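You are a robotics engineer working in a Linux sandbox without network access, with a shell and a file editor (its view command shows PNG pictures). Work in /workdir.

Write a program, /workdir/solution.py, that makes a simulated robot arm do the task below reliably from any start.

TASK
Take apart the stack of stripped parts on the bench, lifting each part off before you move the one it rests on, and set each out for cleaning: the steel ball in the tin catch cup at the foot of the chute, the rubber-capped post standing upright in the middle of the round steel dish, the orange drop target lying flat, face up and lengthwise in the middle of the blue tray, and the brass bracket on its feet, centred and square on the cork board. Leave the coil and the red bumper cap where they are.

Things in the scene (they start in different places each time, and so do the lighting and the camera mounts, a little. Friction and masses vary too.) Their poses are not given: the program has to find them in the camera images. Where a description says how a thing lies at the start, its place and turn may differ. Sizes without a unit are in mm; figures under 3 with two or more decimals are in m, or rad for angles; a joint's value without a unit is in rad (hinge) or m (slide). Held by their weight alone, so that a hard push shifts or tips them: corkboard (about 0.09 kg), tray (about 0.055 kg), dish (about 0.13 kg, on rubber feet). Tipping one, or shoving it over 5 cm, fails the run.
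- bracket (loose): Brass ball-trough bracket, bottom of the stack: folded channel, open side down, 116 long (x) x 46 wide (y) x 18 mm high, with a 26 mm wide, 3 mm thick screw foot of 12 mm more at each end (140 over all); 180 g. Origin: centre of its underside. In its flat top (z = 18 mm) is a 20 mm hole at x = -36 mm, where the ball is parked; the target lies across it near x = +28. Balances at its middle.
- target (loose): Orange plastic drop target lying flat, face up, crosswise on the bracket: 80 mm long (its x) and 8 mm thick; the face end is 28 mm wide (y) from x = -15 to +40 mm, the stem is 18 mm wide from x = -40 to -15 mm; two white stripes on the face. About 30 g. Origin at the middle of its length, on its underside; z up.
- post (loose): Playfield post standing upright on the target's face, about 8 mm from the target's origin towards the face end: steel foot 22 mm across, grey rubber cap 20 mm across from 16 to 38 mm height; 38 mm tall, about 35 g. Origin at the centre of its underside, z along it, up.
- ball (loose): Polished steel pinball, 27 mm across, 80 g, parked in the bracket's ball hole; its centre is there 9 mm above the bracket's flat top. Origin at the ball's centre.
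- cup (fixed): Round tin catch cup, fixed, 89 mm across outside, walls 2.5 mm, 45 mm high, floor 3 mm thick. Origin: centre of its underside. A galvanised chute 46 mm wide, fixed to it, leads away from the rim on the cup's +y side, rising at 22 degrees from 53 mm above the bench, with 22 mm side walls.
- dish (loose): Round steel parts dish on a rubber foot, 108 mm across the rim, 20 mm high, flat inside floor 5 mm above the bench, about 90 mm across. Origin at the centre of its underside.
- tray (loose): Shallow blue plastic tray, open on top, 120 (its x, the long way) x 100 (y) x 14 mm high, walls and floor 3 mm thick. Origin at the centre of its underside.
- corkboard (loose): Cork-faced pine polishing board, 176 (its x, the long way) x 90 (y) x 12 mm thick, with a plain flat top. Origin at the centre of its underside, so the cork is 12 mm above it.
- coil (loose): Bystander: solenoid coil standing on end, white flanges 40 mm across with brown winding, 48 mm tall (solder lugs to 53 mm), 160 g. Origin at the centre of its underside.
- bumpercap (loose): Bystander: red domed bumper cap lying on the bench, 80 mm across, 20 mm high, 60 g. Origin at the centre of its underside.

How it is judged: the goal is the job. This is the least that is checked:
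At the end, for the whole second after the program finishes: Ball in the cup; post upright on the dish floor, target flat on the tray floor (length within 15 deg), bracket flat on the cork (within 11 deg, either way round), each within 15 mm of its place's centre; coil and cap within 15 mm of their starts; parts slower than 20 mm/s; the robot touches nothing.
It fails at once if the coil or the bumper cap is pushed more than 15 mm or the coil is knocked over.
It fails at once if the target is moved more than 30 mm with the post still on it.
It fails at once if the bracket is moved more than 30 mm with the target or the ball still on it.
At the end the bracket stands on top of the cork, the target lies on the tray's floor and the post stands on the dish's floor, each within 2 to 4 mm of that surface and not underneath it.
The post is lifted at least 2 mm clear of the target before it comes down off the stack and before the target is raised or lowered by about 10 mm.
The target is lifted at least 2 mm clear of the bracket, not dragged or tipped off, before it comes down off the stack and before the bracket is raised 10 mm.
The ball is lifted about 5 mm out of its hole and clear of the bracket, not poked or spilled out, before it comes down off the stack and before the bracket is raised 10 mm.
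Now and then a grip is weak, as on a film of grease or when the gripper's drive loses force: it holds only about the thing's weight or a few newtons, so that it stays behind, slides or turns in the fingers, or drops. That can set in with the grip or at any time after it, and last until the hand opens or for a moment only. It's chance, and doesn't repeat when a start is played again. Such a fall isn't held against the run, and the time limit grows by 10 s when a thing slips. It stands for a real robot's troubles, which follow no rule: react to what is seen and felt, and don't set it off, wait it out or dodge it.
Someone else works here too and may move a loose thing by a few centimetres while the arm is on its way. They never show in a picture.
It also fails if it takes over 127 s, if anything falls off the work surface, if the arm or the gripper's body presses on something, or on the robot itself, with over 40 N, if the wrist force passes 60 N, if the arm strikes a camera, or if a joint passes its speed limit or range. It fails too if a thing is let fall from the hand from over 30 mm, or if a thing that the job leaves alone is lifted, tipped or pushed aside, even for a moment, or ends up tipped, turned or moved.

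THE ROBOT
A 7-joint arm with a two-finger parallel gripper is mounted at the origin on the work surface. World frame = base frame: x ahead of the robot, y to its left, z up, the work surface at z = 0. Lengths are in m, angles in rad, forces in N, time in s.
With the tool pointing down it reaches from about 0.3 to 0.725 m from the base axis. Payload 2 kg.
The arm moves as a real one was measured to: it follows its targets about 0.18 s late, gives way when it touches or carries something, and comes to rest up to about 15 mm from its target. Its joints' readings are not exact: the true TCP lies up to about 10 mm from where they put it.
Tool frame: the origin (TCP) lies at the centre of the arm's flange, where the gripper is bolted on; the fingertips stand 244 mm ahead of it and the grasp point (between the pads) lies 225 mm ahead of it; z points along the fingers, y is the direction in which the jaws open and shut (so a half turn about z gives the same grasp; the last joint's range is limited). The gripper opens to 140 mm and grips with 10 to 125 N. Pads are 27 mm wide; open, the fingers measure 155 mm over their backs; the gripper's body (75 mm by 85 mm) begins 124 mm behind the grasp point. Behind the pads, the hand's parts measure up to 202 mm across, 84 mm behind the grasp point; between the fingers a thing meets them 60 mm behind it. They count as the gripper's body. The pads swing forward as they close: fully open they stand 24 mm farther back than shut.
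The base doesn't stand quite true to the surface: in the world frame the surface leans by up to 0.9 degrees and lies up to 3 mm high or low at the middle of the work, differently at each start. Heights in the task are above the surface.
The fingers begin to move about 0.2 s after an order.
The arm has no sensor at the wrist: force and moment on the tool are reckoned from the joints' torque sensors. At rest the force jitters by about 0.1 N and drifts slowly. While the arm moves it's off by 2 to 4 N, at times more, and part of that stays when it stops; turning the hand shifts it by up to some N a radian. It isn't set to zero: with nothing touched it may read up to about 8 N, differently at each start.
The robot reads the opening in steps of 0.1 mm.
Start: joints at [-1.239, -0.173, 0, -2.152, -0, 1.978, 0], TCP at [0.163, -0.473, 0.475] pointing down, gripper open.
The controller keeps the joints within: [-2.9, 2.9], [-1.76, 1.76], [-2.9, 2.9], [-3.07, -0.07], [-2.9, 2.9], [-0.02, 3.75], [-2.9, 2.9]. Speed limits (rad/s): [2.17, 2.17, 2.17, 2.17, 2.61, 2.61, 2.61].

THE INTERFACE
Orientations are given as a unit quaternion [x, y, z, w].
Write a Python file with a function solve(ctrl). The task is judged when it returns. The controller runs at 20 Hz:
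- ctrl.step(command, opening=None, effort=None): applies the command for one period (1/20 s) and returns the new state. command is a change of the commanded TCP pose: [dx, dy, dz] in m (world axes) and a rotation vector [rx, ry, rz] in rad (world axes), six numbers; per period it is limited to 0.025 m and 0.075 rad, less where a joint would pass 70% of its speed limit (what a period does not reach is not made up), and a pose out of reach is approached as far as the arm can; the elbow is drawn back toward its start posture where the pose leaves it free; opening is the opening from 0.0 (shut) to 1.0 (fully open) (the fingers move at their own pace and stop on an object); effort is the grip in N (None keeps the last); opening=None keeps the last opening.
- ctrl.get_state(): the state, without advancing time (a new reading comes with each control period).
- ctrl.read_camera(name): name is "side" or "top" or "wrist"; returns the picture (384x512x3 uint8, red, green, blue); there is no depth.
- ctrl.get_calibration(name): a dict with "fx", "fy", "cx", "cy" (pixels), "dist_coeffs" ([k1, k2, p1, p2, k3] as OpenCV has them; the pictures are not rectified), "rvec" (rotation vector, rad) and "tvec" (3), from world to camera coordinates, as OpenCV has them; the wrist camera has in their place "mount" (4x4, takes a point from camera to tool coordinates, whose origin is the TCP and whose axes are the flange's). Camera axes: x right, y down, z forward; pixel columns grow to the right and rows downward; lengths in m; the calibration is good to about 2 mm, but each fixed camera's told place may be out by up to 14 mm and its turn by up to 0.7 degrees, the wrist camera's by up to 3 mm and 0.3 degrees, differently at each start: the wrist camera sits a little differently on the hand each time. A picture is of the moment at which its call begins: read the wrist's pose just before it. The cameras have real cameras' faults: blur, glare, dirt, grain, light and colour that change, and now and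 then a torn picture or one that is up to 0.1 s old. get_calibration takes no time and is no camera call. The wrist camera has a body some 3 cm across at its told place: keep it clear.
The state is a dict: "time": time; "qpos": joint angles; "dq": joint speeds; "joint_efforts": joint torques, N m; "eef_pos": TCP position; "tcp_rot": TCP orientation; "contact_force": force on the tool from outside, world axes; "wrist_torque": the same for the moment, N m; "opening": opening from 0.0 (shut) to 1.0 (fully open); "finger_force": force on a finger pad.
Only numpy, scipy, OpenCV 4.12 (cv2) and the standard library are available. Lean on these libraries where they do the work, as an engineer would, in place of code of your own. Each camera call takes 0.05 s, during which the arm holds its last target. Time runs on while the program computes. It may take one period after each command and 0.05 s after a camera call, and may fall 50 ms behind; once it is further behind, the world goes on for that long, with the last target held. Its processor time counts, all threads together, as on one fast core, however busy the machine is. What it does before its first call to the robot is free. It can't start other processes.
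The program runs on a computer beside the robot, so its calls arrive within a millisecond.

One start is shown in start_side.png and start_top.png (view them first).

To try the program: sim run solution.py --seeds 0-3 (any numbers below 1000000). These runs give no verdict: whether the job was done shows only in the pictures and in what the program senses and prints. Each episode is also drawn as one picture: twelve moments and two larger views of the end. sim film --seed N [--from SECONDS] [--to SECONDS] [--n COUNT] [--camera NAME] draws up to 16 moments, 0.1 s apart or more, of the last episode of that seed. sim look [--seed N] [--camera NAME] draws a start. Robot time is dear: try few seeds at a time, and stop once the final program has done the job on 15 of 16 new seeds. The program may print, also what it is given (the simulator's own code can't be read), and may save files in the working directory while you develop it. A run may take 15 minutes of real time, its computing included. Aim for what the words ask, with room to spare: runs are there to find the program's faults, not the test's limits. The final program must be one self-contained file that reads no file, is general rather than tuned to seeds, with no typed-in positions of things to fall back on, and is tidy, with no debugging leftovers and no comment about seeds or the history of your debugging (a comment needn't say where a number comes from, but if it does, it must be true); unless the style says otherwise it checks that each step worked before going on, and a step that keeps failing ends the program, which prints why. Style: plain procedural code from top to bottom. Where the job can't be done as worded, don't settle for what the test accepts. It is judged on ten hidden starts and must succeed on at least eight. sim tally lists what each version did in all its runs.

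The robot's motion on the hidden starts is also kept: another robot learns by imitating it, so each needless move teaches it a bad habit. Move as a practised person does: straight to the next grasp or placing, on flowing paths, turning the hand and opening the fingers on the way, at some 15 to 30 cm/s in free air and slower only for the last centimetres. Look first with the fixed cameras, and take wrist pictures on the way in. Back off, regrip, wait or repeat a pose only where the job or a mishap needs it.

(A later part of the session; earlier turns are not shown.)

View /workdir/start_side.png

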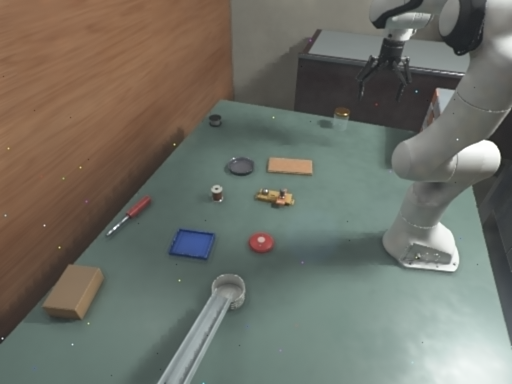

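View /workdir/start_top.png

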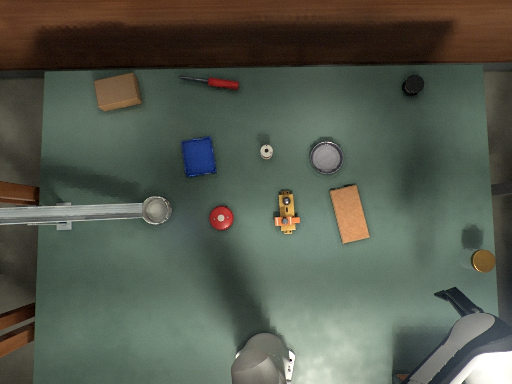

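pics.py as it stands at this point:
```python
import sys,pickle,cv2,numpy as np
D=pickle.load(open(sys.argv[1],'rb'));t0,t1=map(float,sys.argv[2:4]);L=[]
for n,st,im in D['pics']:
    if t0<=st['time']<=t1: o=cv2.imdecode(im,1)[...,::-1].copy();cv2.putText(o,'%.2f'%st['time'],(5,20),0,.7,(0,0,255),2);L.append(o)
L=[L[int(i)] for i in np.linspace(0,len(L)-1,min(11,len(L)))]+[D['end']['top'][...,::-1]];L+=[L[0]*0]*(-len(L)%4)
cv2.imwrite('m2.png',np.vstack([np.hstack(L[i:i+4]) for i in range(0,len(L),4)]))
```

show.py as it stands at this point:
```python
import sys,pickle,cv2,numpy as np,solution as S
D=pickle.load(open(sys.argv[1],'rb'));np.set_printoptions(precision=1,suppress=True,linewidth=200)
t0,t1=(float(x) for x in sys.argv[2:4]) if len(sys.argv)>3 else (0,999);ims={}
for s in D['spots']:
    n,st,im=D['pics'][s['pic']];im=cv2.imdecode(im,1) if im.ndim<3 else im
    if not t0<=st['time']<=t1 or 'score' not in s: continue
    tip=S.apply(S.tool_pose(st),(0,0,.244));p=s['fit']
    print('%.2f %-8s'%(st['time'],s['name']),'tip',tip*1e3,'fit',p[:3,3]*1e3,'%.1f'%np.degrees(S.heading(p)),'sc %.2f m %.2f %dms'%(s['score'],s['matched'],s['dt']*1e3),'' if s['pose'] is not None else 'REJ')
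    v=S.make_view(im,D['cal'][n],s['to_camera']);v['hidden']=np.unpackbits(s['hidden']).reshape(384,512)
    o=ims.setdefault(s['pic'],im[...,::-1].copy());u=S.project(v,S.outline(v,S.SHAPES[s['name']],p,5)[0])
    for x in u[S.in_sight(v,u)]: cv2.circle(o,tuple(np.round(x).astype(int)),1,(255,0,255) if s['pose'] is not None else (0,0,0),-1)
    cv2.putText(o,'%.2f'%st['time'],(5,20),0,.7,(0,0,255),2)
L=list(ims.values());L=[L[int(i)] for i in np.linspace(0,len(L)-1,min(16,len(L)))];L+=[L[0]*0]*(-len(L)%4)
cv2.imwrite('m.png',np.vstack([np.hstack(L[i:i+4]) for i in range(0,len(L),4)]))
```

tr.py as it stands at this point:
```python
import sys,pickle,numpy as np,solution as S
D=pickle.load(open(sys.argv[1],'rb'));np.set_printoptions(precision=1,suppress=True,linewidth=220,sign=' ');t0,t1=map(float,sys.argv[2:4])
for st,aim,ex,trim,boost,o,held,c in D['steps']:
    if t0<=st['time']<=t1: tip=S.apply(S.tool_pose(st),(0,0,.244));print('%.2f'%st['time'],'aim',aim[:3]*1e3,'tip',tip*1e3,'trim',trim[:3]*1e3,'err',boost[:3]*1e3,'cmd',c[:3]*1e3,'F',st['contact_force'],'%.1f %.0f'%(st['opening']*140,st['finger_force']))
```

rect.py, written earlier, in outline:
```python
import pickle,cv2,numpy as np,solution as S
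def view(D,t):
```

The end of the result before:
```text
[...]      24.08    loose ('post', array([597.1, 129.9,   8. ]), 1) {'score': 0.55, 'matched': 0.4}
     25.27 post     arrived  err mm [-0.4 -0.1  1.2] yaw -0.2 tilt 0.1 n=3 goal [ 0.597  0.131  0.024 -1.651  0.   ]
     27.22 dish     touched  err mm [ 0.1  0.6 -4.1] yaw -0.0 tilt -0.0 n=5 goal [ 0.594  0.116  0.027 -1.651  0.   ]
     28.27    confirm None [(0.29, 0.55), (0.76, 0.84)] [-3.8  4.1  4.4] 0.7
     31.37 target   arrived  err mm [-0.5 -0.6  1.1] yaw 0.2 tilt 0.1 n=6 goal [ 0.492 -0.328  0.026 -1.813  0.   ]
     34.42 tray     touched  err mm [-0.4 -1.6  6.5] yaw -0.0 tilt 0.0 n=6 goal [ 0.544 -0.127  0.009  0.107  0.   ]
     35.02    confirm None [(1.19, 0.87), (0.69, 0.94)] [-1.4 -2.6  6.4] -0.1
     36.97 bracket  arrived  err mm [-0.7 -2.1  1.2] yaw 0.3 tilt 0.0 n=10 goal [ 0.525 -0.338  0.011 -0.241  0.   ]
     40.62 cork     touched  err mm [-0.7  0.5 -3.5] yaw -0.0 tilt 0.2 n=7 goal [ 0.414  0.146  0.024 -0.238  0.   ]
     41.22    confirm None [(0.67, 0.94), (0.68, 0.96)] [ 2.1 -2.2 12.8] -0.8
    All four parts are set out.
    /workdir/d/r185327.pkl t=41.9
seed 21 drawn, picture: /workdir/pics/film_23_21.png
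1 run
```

```bash
cd /workdir; python3 pics.py d/r185327.pkl 16 28.4; python3 show.py d/r185327.pkl 17.7 28.4 | grep post; python3 tr.py d/r185327.pkl 34.0 34.6; cp m.png m3.png;  python3 show.py d/r166989.pkl 19.5 21.4 | tail -5
```

View /workdir/m2.png

View /workdir/m.png

```text
18.74 fallen post tip [545.5  22.6 105.8] fit [539.   28.1   6.9] -12.6 sc 0.64 m 0.43 28ms 
18.99 fallen post tip [544.1  21.6  65.3] fit [541.1  32.1   6.9] -26.9 sc 0.60 m 0.33 28ms 
19.14 fallen post tip [545.7  23.5  58. ] fit [537.4  33.4   6.9] -25.7 sc 0.55 m 0.29 35ms REJ
19.29 fallen post tip [547.4  25.2  47.6] fit [534.8  32.5   6.9] -18.1 sc 0.27 m 0.35 15ms REJ
19.44 fallen post tip [546.5  26.4  32.6] fit [540.5  30.4   6.9] -10.6 sc 0.50 m 0.19 43ms REJ
24.32 post     tip [595.1 108.8 103.8] fit [597.4 131.6   8. ] 0.8 sc 0.36 m 0.63 8ms 
24.47 post     tip [594.8 108.9 102.6] fit [597.3 130.6   8. ] -2.3 sc 0.36 m 0.62 20ms 
24.62 post     tip [596.2 116.7  93. ] fit [597. 131.   8.] -1.6 sc 0.34 m 0.53 15ms 
24.77 post     tip [595.6 126.7  70.2] fit [597.  132.8   8. ] 0.8 sc 0.26 m 0.49 15ms REJ
24.92 post     tip [595.2 130.7  48.1] fit [599.2 131.9   8. ] 2.4 sc 0.29 m 0.42 20ms REJ
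25.07 post     tip [596.  131.   33.8] fit [600.7 135.3   8. ] -2.4 sc 0.30 m 0.55 24ms REJ
27.82 post     tip [594.3 116.   36.8] fit [595.9 120.1   7.9] 3.2 sc 0.28 m 0.51 12ms REJ
27.97 post     tip [595.7 116.5  58. ] fit [593.4 118.4   7.9] -0.3 sc 0.24 m 0.37 15ms REJ
28.12 post     tip [595.1 116.7  73.3] fit [592.3 118.3   7.9] 1.9 sc 0.27 m 0.53 11ms REJ
28.27 post     tip [594.  116.6  80.3] fit [592.5 118.7   7.9] 4.8 sc 0.29 m 0.55 20ms 
34.07 aim [ 543.6 -128.7   24.7] tip [ 542.9 -129.7   36.8] trim [-0.6 -0.6  0.5] err [ 0.6  0.8 -4.9] cmd [-0.1  0.3 -7.1] F [-3.1  2.8 -0.4] 25.2 34
34.12 aim [ 543.7 -128.5   21.8] tip [ 542.8 -129.4   31.4] trim [-0.6 -0.6  0.5] err [ 0.7  0.7 -3.5] cmd [ 0.4  1.3 -1.8] F [-2.7  2.7 -0.4] 25.2 34
34.22 aim [ 543.9 -128.2   17.4] tip [ 543.1 -129.1   22.9] trim [-0.6 -0.6  0.5] err [ 0.7  0.5 -0.3] cmd [ 0.9  2.3 -4.4] F [-2.9  1.9 -0.3] 25.2 34
34.27 aim [ 544.  -128.    15.6] tip [ 543.3 -129.1   19.9] trim [-0.6 -0.5  0.5] err [ 0.6  0.6  0.3] cmd [ 1.6  0.6 -1. ] F [-4.8  0.6 -1.2] 25.2 34
34.32 aim [ 544.1 -127.8   13.9] tip [ 543.6 -129.    17.5] trim [-0.6 -0.5  0.5] err [ 0.6  0.8  0.5] cmd [ 0.3 -0.  -2. ] F [-3.2  1.4 -0.6] 25.2 34
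34.37 aim [ 544.2 -127.6   12.4] tip [ 543.9 -128.9   15.7] trim [-0.6 -0.5  0.5] err [ 0.3  0.9  0.5] cmd [-0.5  0.1 -1.9] F [-3.9  0.8  3.6] 25.2 34
34.42 aim [ 544.3 -127.5   10.9] tip [ 544.  -128.9   15.3] trim [-0.6 -0.5  0.5] err [ 0.1  0.9  0.3] cmd [-0.5  0.1 -1.7] F [-4.8  1.6  4.7] 25.2 35
34.47 aim [ 544.3 -127.5   15.3] tip [ 544.1 -128.9   15.3] trim [-0.5 -0.4  0.5] err [ 0.1  1.1  0. ] cmd [-0.7 -0.2 10. ] F [-3.5  1.4  5.3] 25.2 35
34.52 aim [ 544.3 -127.5   15.3] tip [ 544.2 -128.9   15.4] trim [-0.5 -0.4  0.5] err [ 0.1  1.3 -0. ] cmd [ 0.3  0.   0. ] F [-3.8  1.9  4.7] 25.2 35
34.57 aim [ 544.3 -127.5   15.3] tip [ 544.4 -129.    15.8] trim [-0.5 -0.3  0.5] err [ 0.   1.3 -0.1] cmd [ 0.3 -0.  -0.3] F [-4.   1.5  3. ] 25.2 34
19.90 tray     tip [587.7 214.1  71.9] fit [600.9 230.   -1.6] 172.0 sc 0.61 m 1.00 19ms 
20.05 tray     tip [592.  226.9  49.6] fit [599.2 225.7   2.2] 171.9 sc 0.63 m 1.00 20ms 
20.20 tray     tip [592.9 227.7  28.4] fit [598.9 226.5   1.5] 172.0 sc 0.64 m 0.88 15ms 
21.35 target   tip [596.2 227.9  20.6] fit [598.7 226.8   6.3] 165.5 sc 1.22 m 0.95 36ms 
21.35 tray     tip [596.2 227.9  20.6] fit [598.4 227.3   2.1] 172.0 sc 0.73 m 0.97 20ms
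```

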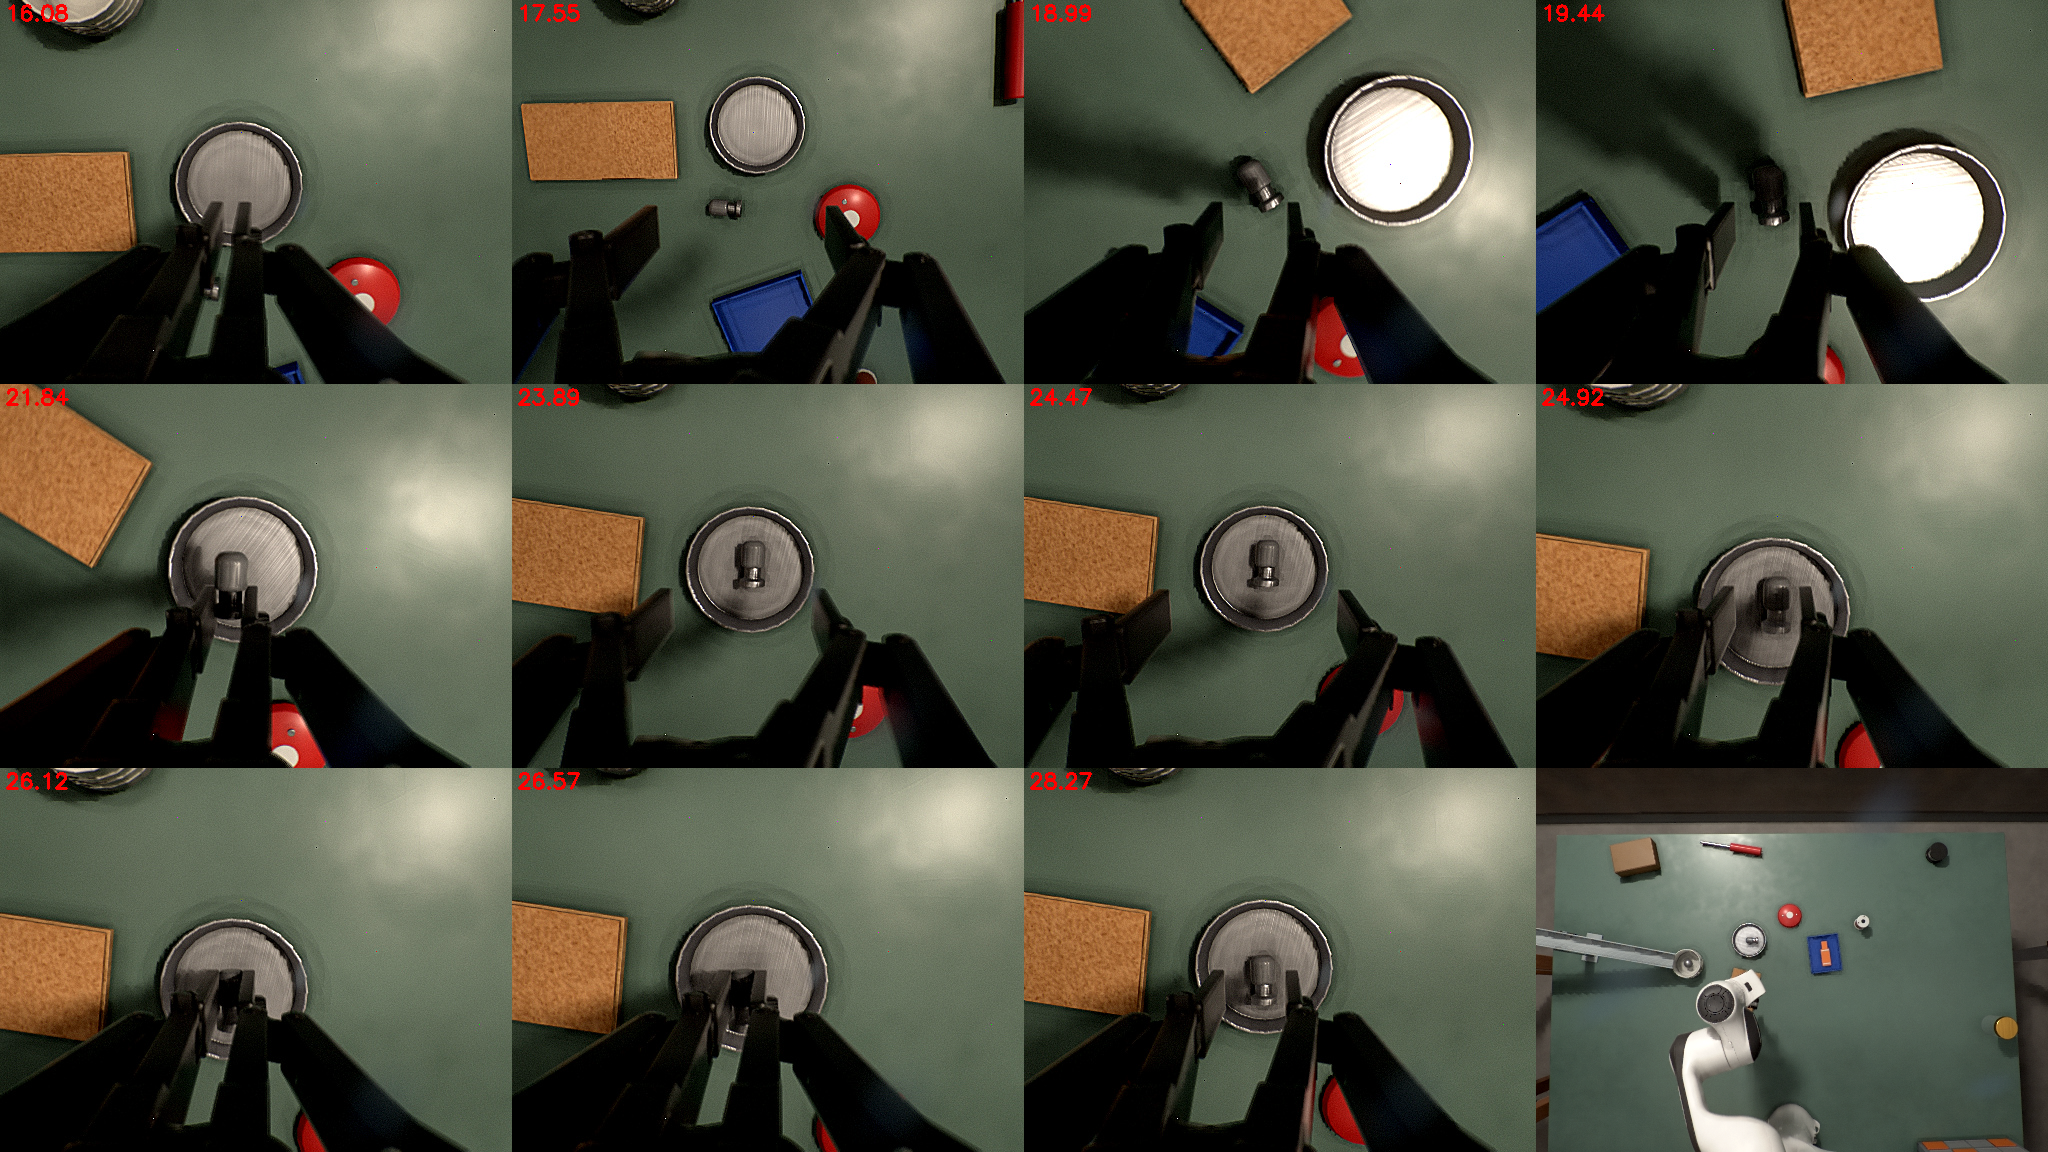

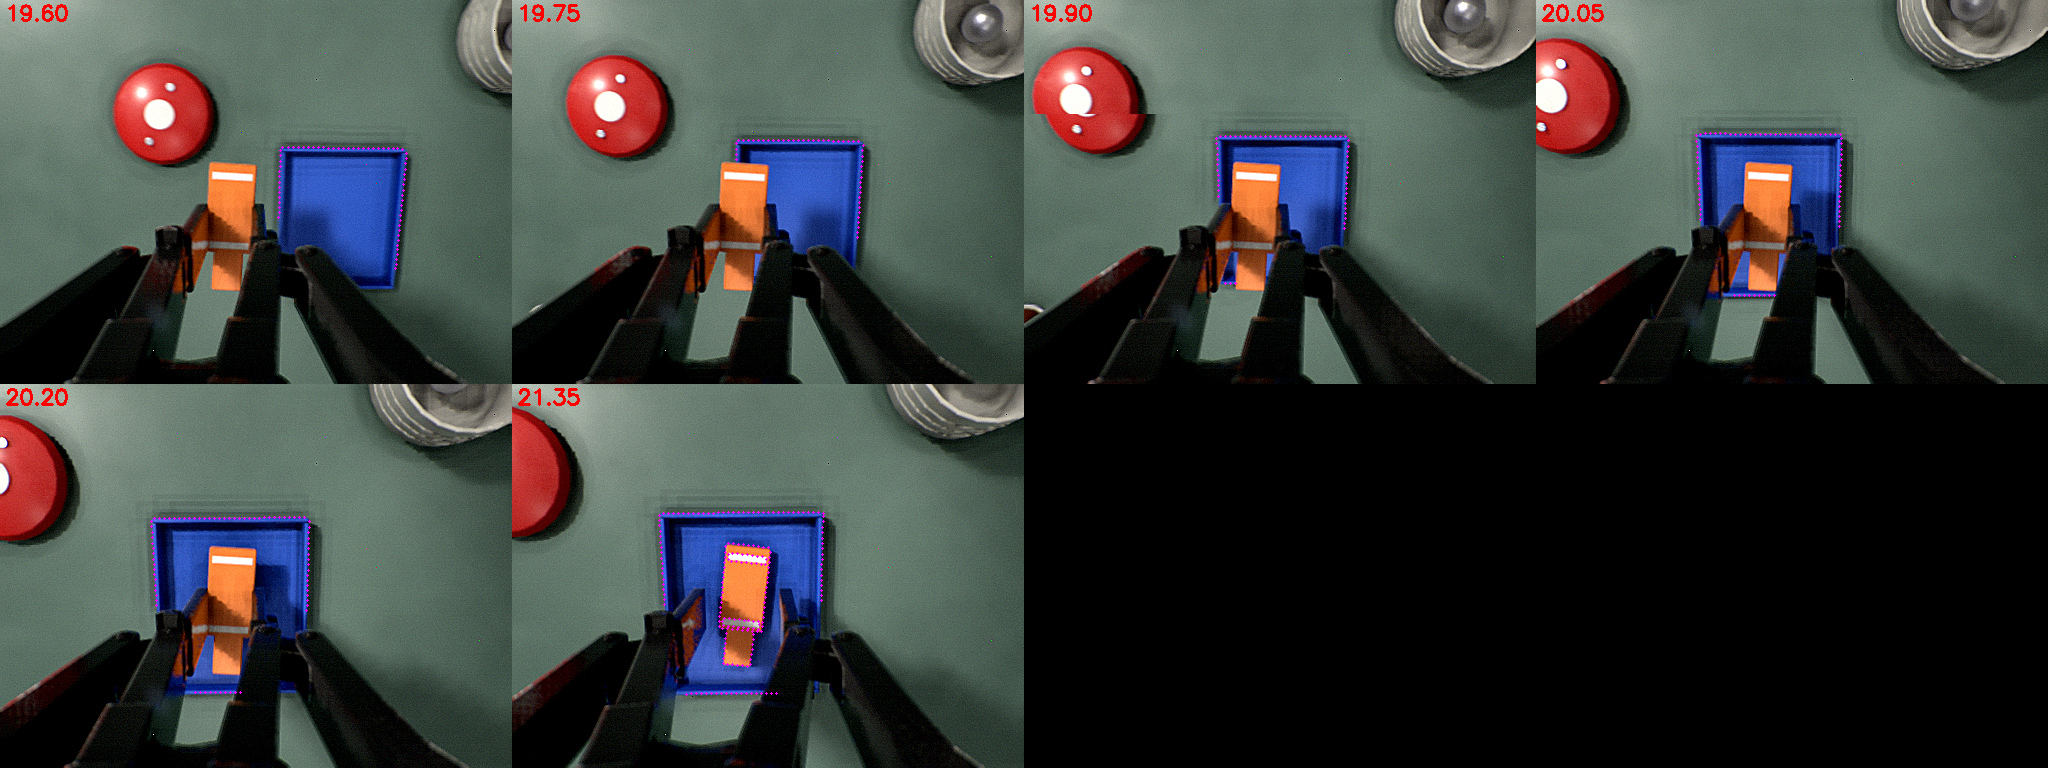

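```bash
cd /workdir; cat > tn.py <<'E'
from rect import *
import glob
np.set_printoptions(precision=2,suppress=True,linewidth=220)
def back(v,u,z): r=np.linalg.inv(v['to_camera'])[:3,:3]@np.linalg.inv(v['matrix'])@[*u,1];return v['eye']+r*(z-v['eye'][2])/r[2]
# file, time, cap-end pixel, foot-end pixel, floor height
lab=[('r2696',15.87,(266,149),(268,195),.005),('r2696',17.93,(262,95),(265,130),.005),('r2696',19.8,(386,85),(389,111),.005),('r34484',13.1,(250,172),(274,129),0.),('r34484',13.7,(232,243),(252,195),0.),
('r185327',17.55,(194,208),(230,210),.005),('r185327',18.99,(218,157),(250,208),.005),('r185327',23.89,(240,156),(237,204),.009),('r185327',28.27,(238,186),(240,239),.009),('r185327',24.92,(240,192),(241,250),.009)]
C={}
def get(f):
    if f not in C: C[f]=pickle.load(open(f'd/{f}.pkl','rb'))
    return C[f]
cases=[]
for f,t,a,b,z in lab:
    v=view(get(f),t);a,b=back(v,a,z+.0105),back(v,b,z+.0105);cases.append((v,S.frame((*(a+b)[:2]/2,z),np.arctan2(*(a-b)[1::-1])),True))
for f in 'r981239 r989718 r76805 r79665 r88483 r76599 r98361 r96579 r99745 r113292 r133928 r149938 r166989'.split():
    D=get(f);s=[s for s in D['spots'] if s['name']=='post' and s['pose'] is not None][-1];cases.append((view(D,D['pics'][s['pic']][1]['time']),s['pose'],False))
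if __name__=='__main__':
    out=[]
    for v,p,fallen in cases:
        o=rect(v,p,.0105,.03,270);out.append(o)
        g=S.frame(p[:3,3],S.heading(p));u,su=S.search(v,'post',g,.015,[0],.001);f,sf=S.search(v,'fallen post',g,.015,range(0,360,10),.001)
        print(fallen,'up %.2f m %.2f  fallen %.2f m %.2f turn %4.0f off %.0f'%(su,S.refine(v,S.SHAPES['post'],u,1e-4)[1],sf,S.refine(v,S.SHAPES['fallen post'],f,1e-4)[1],np.degrees(S.wrap(S.heading(f)-S.heading(p))),1e3*np.linalg.norm((f-p)[:2,3])))
    out+=[out[0]*0]*(-len(out)%6);cv2.imwrite('m.png',np.vstack([np.hstack(out[i:i+6]) for i in range(0,len(out),6)]))
E
OMP_NUM_THREADS=1 python3 tn.py
```

View /workdir/m.png

```text
True up 0.33 m 0.59  fallen 0.55 m 0.50 turn  170 off 4
True up 0.34 m 0.62  fallen 0.54 m 0.78 turn  -10 off 4
True up 0.28 m 0.67  fallen 0.52 m 0.61 turn    0 off 4
True up 0.37 m 0.81  fallen 0.68 m 0.49 turn  170 off 6
True up 0.39 m 0.58  fallen 0.64 m 0.46 turn  170 off 6
True up 0.38 m 0.60  fallen 0.67 m 0.60 turn -180 off 6
True up 0.28 m 0.39  fallen 0.60 m 0.29 turn -180 off 6
True up 0.33 m 0.63  fallen 0.55 m 0.38 turn -180 off 7
True up 0.27 m 0.52  fallen 0.53 m 0.26 turn -180 off 5
True up 0.27 m 0.48  fallen 0.34 m 0.59 turn    0 off 1
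False up 0.42 m 0.91  fallen 0.35 m 0.37 turn  110 off 7
False up 0.42 m 0.79  fallen 0.47 m 0.56 turn  -90 off 6
False up 0.49 m 0.93  fallen 0.47 m 0.48 turn  -90 off 5
False up 0.41 m 0.75  fallen 0.23 m 0.71 turn   90 off 4
False up 0.41 m 0.65  fallen 0.25 m 0.63 turn   80 off 21
False up 0.53 m 0.71  fallen 0.56 m 0.46 turn   90 off 4
False up 0.42 m 0.70  fallen 0.33 m 0.67 turn  -10 off 11
False up 0.43 m 0.66  fallen 0.25 m 0.47 turn  160 off 11
False up 0.38 m 0.67  fallen 0.26 m 0.64 turn -140 off 16
False up 0.37 m 0.56  fallen 0.50 m 0.32 turn   80 off 5
False up 0.39 m 0.67  fallen 0.47 m 0.51 turn -100 off 4
False up 0.38 m 0.67  fallen 0.56 m 0.46 turn  -90 off 5
False up 0.44 m 0.86  fallen 0.53 m 0.49 turn   90 off 7
```

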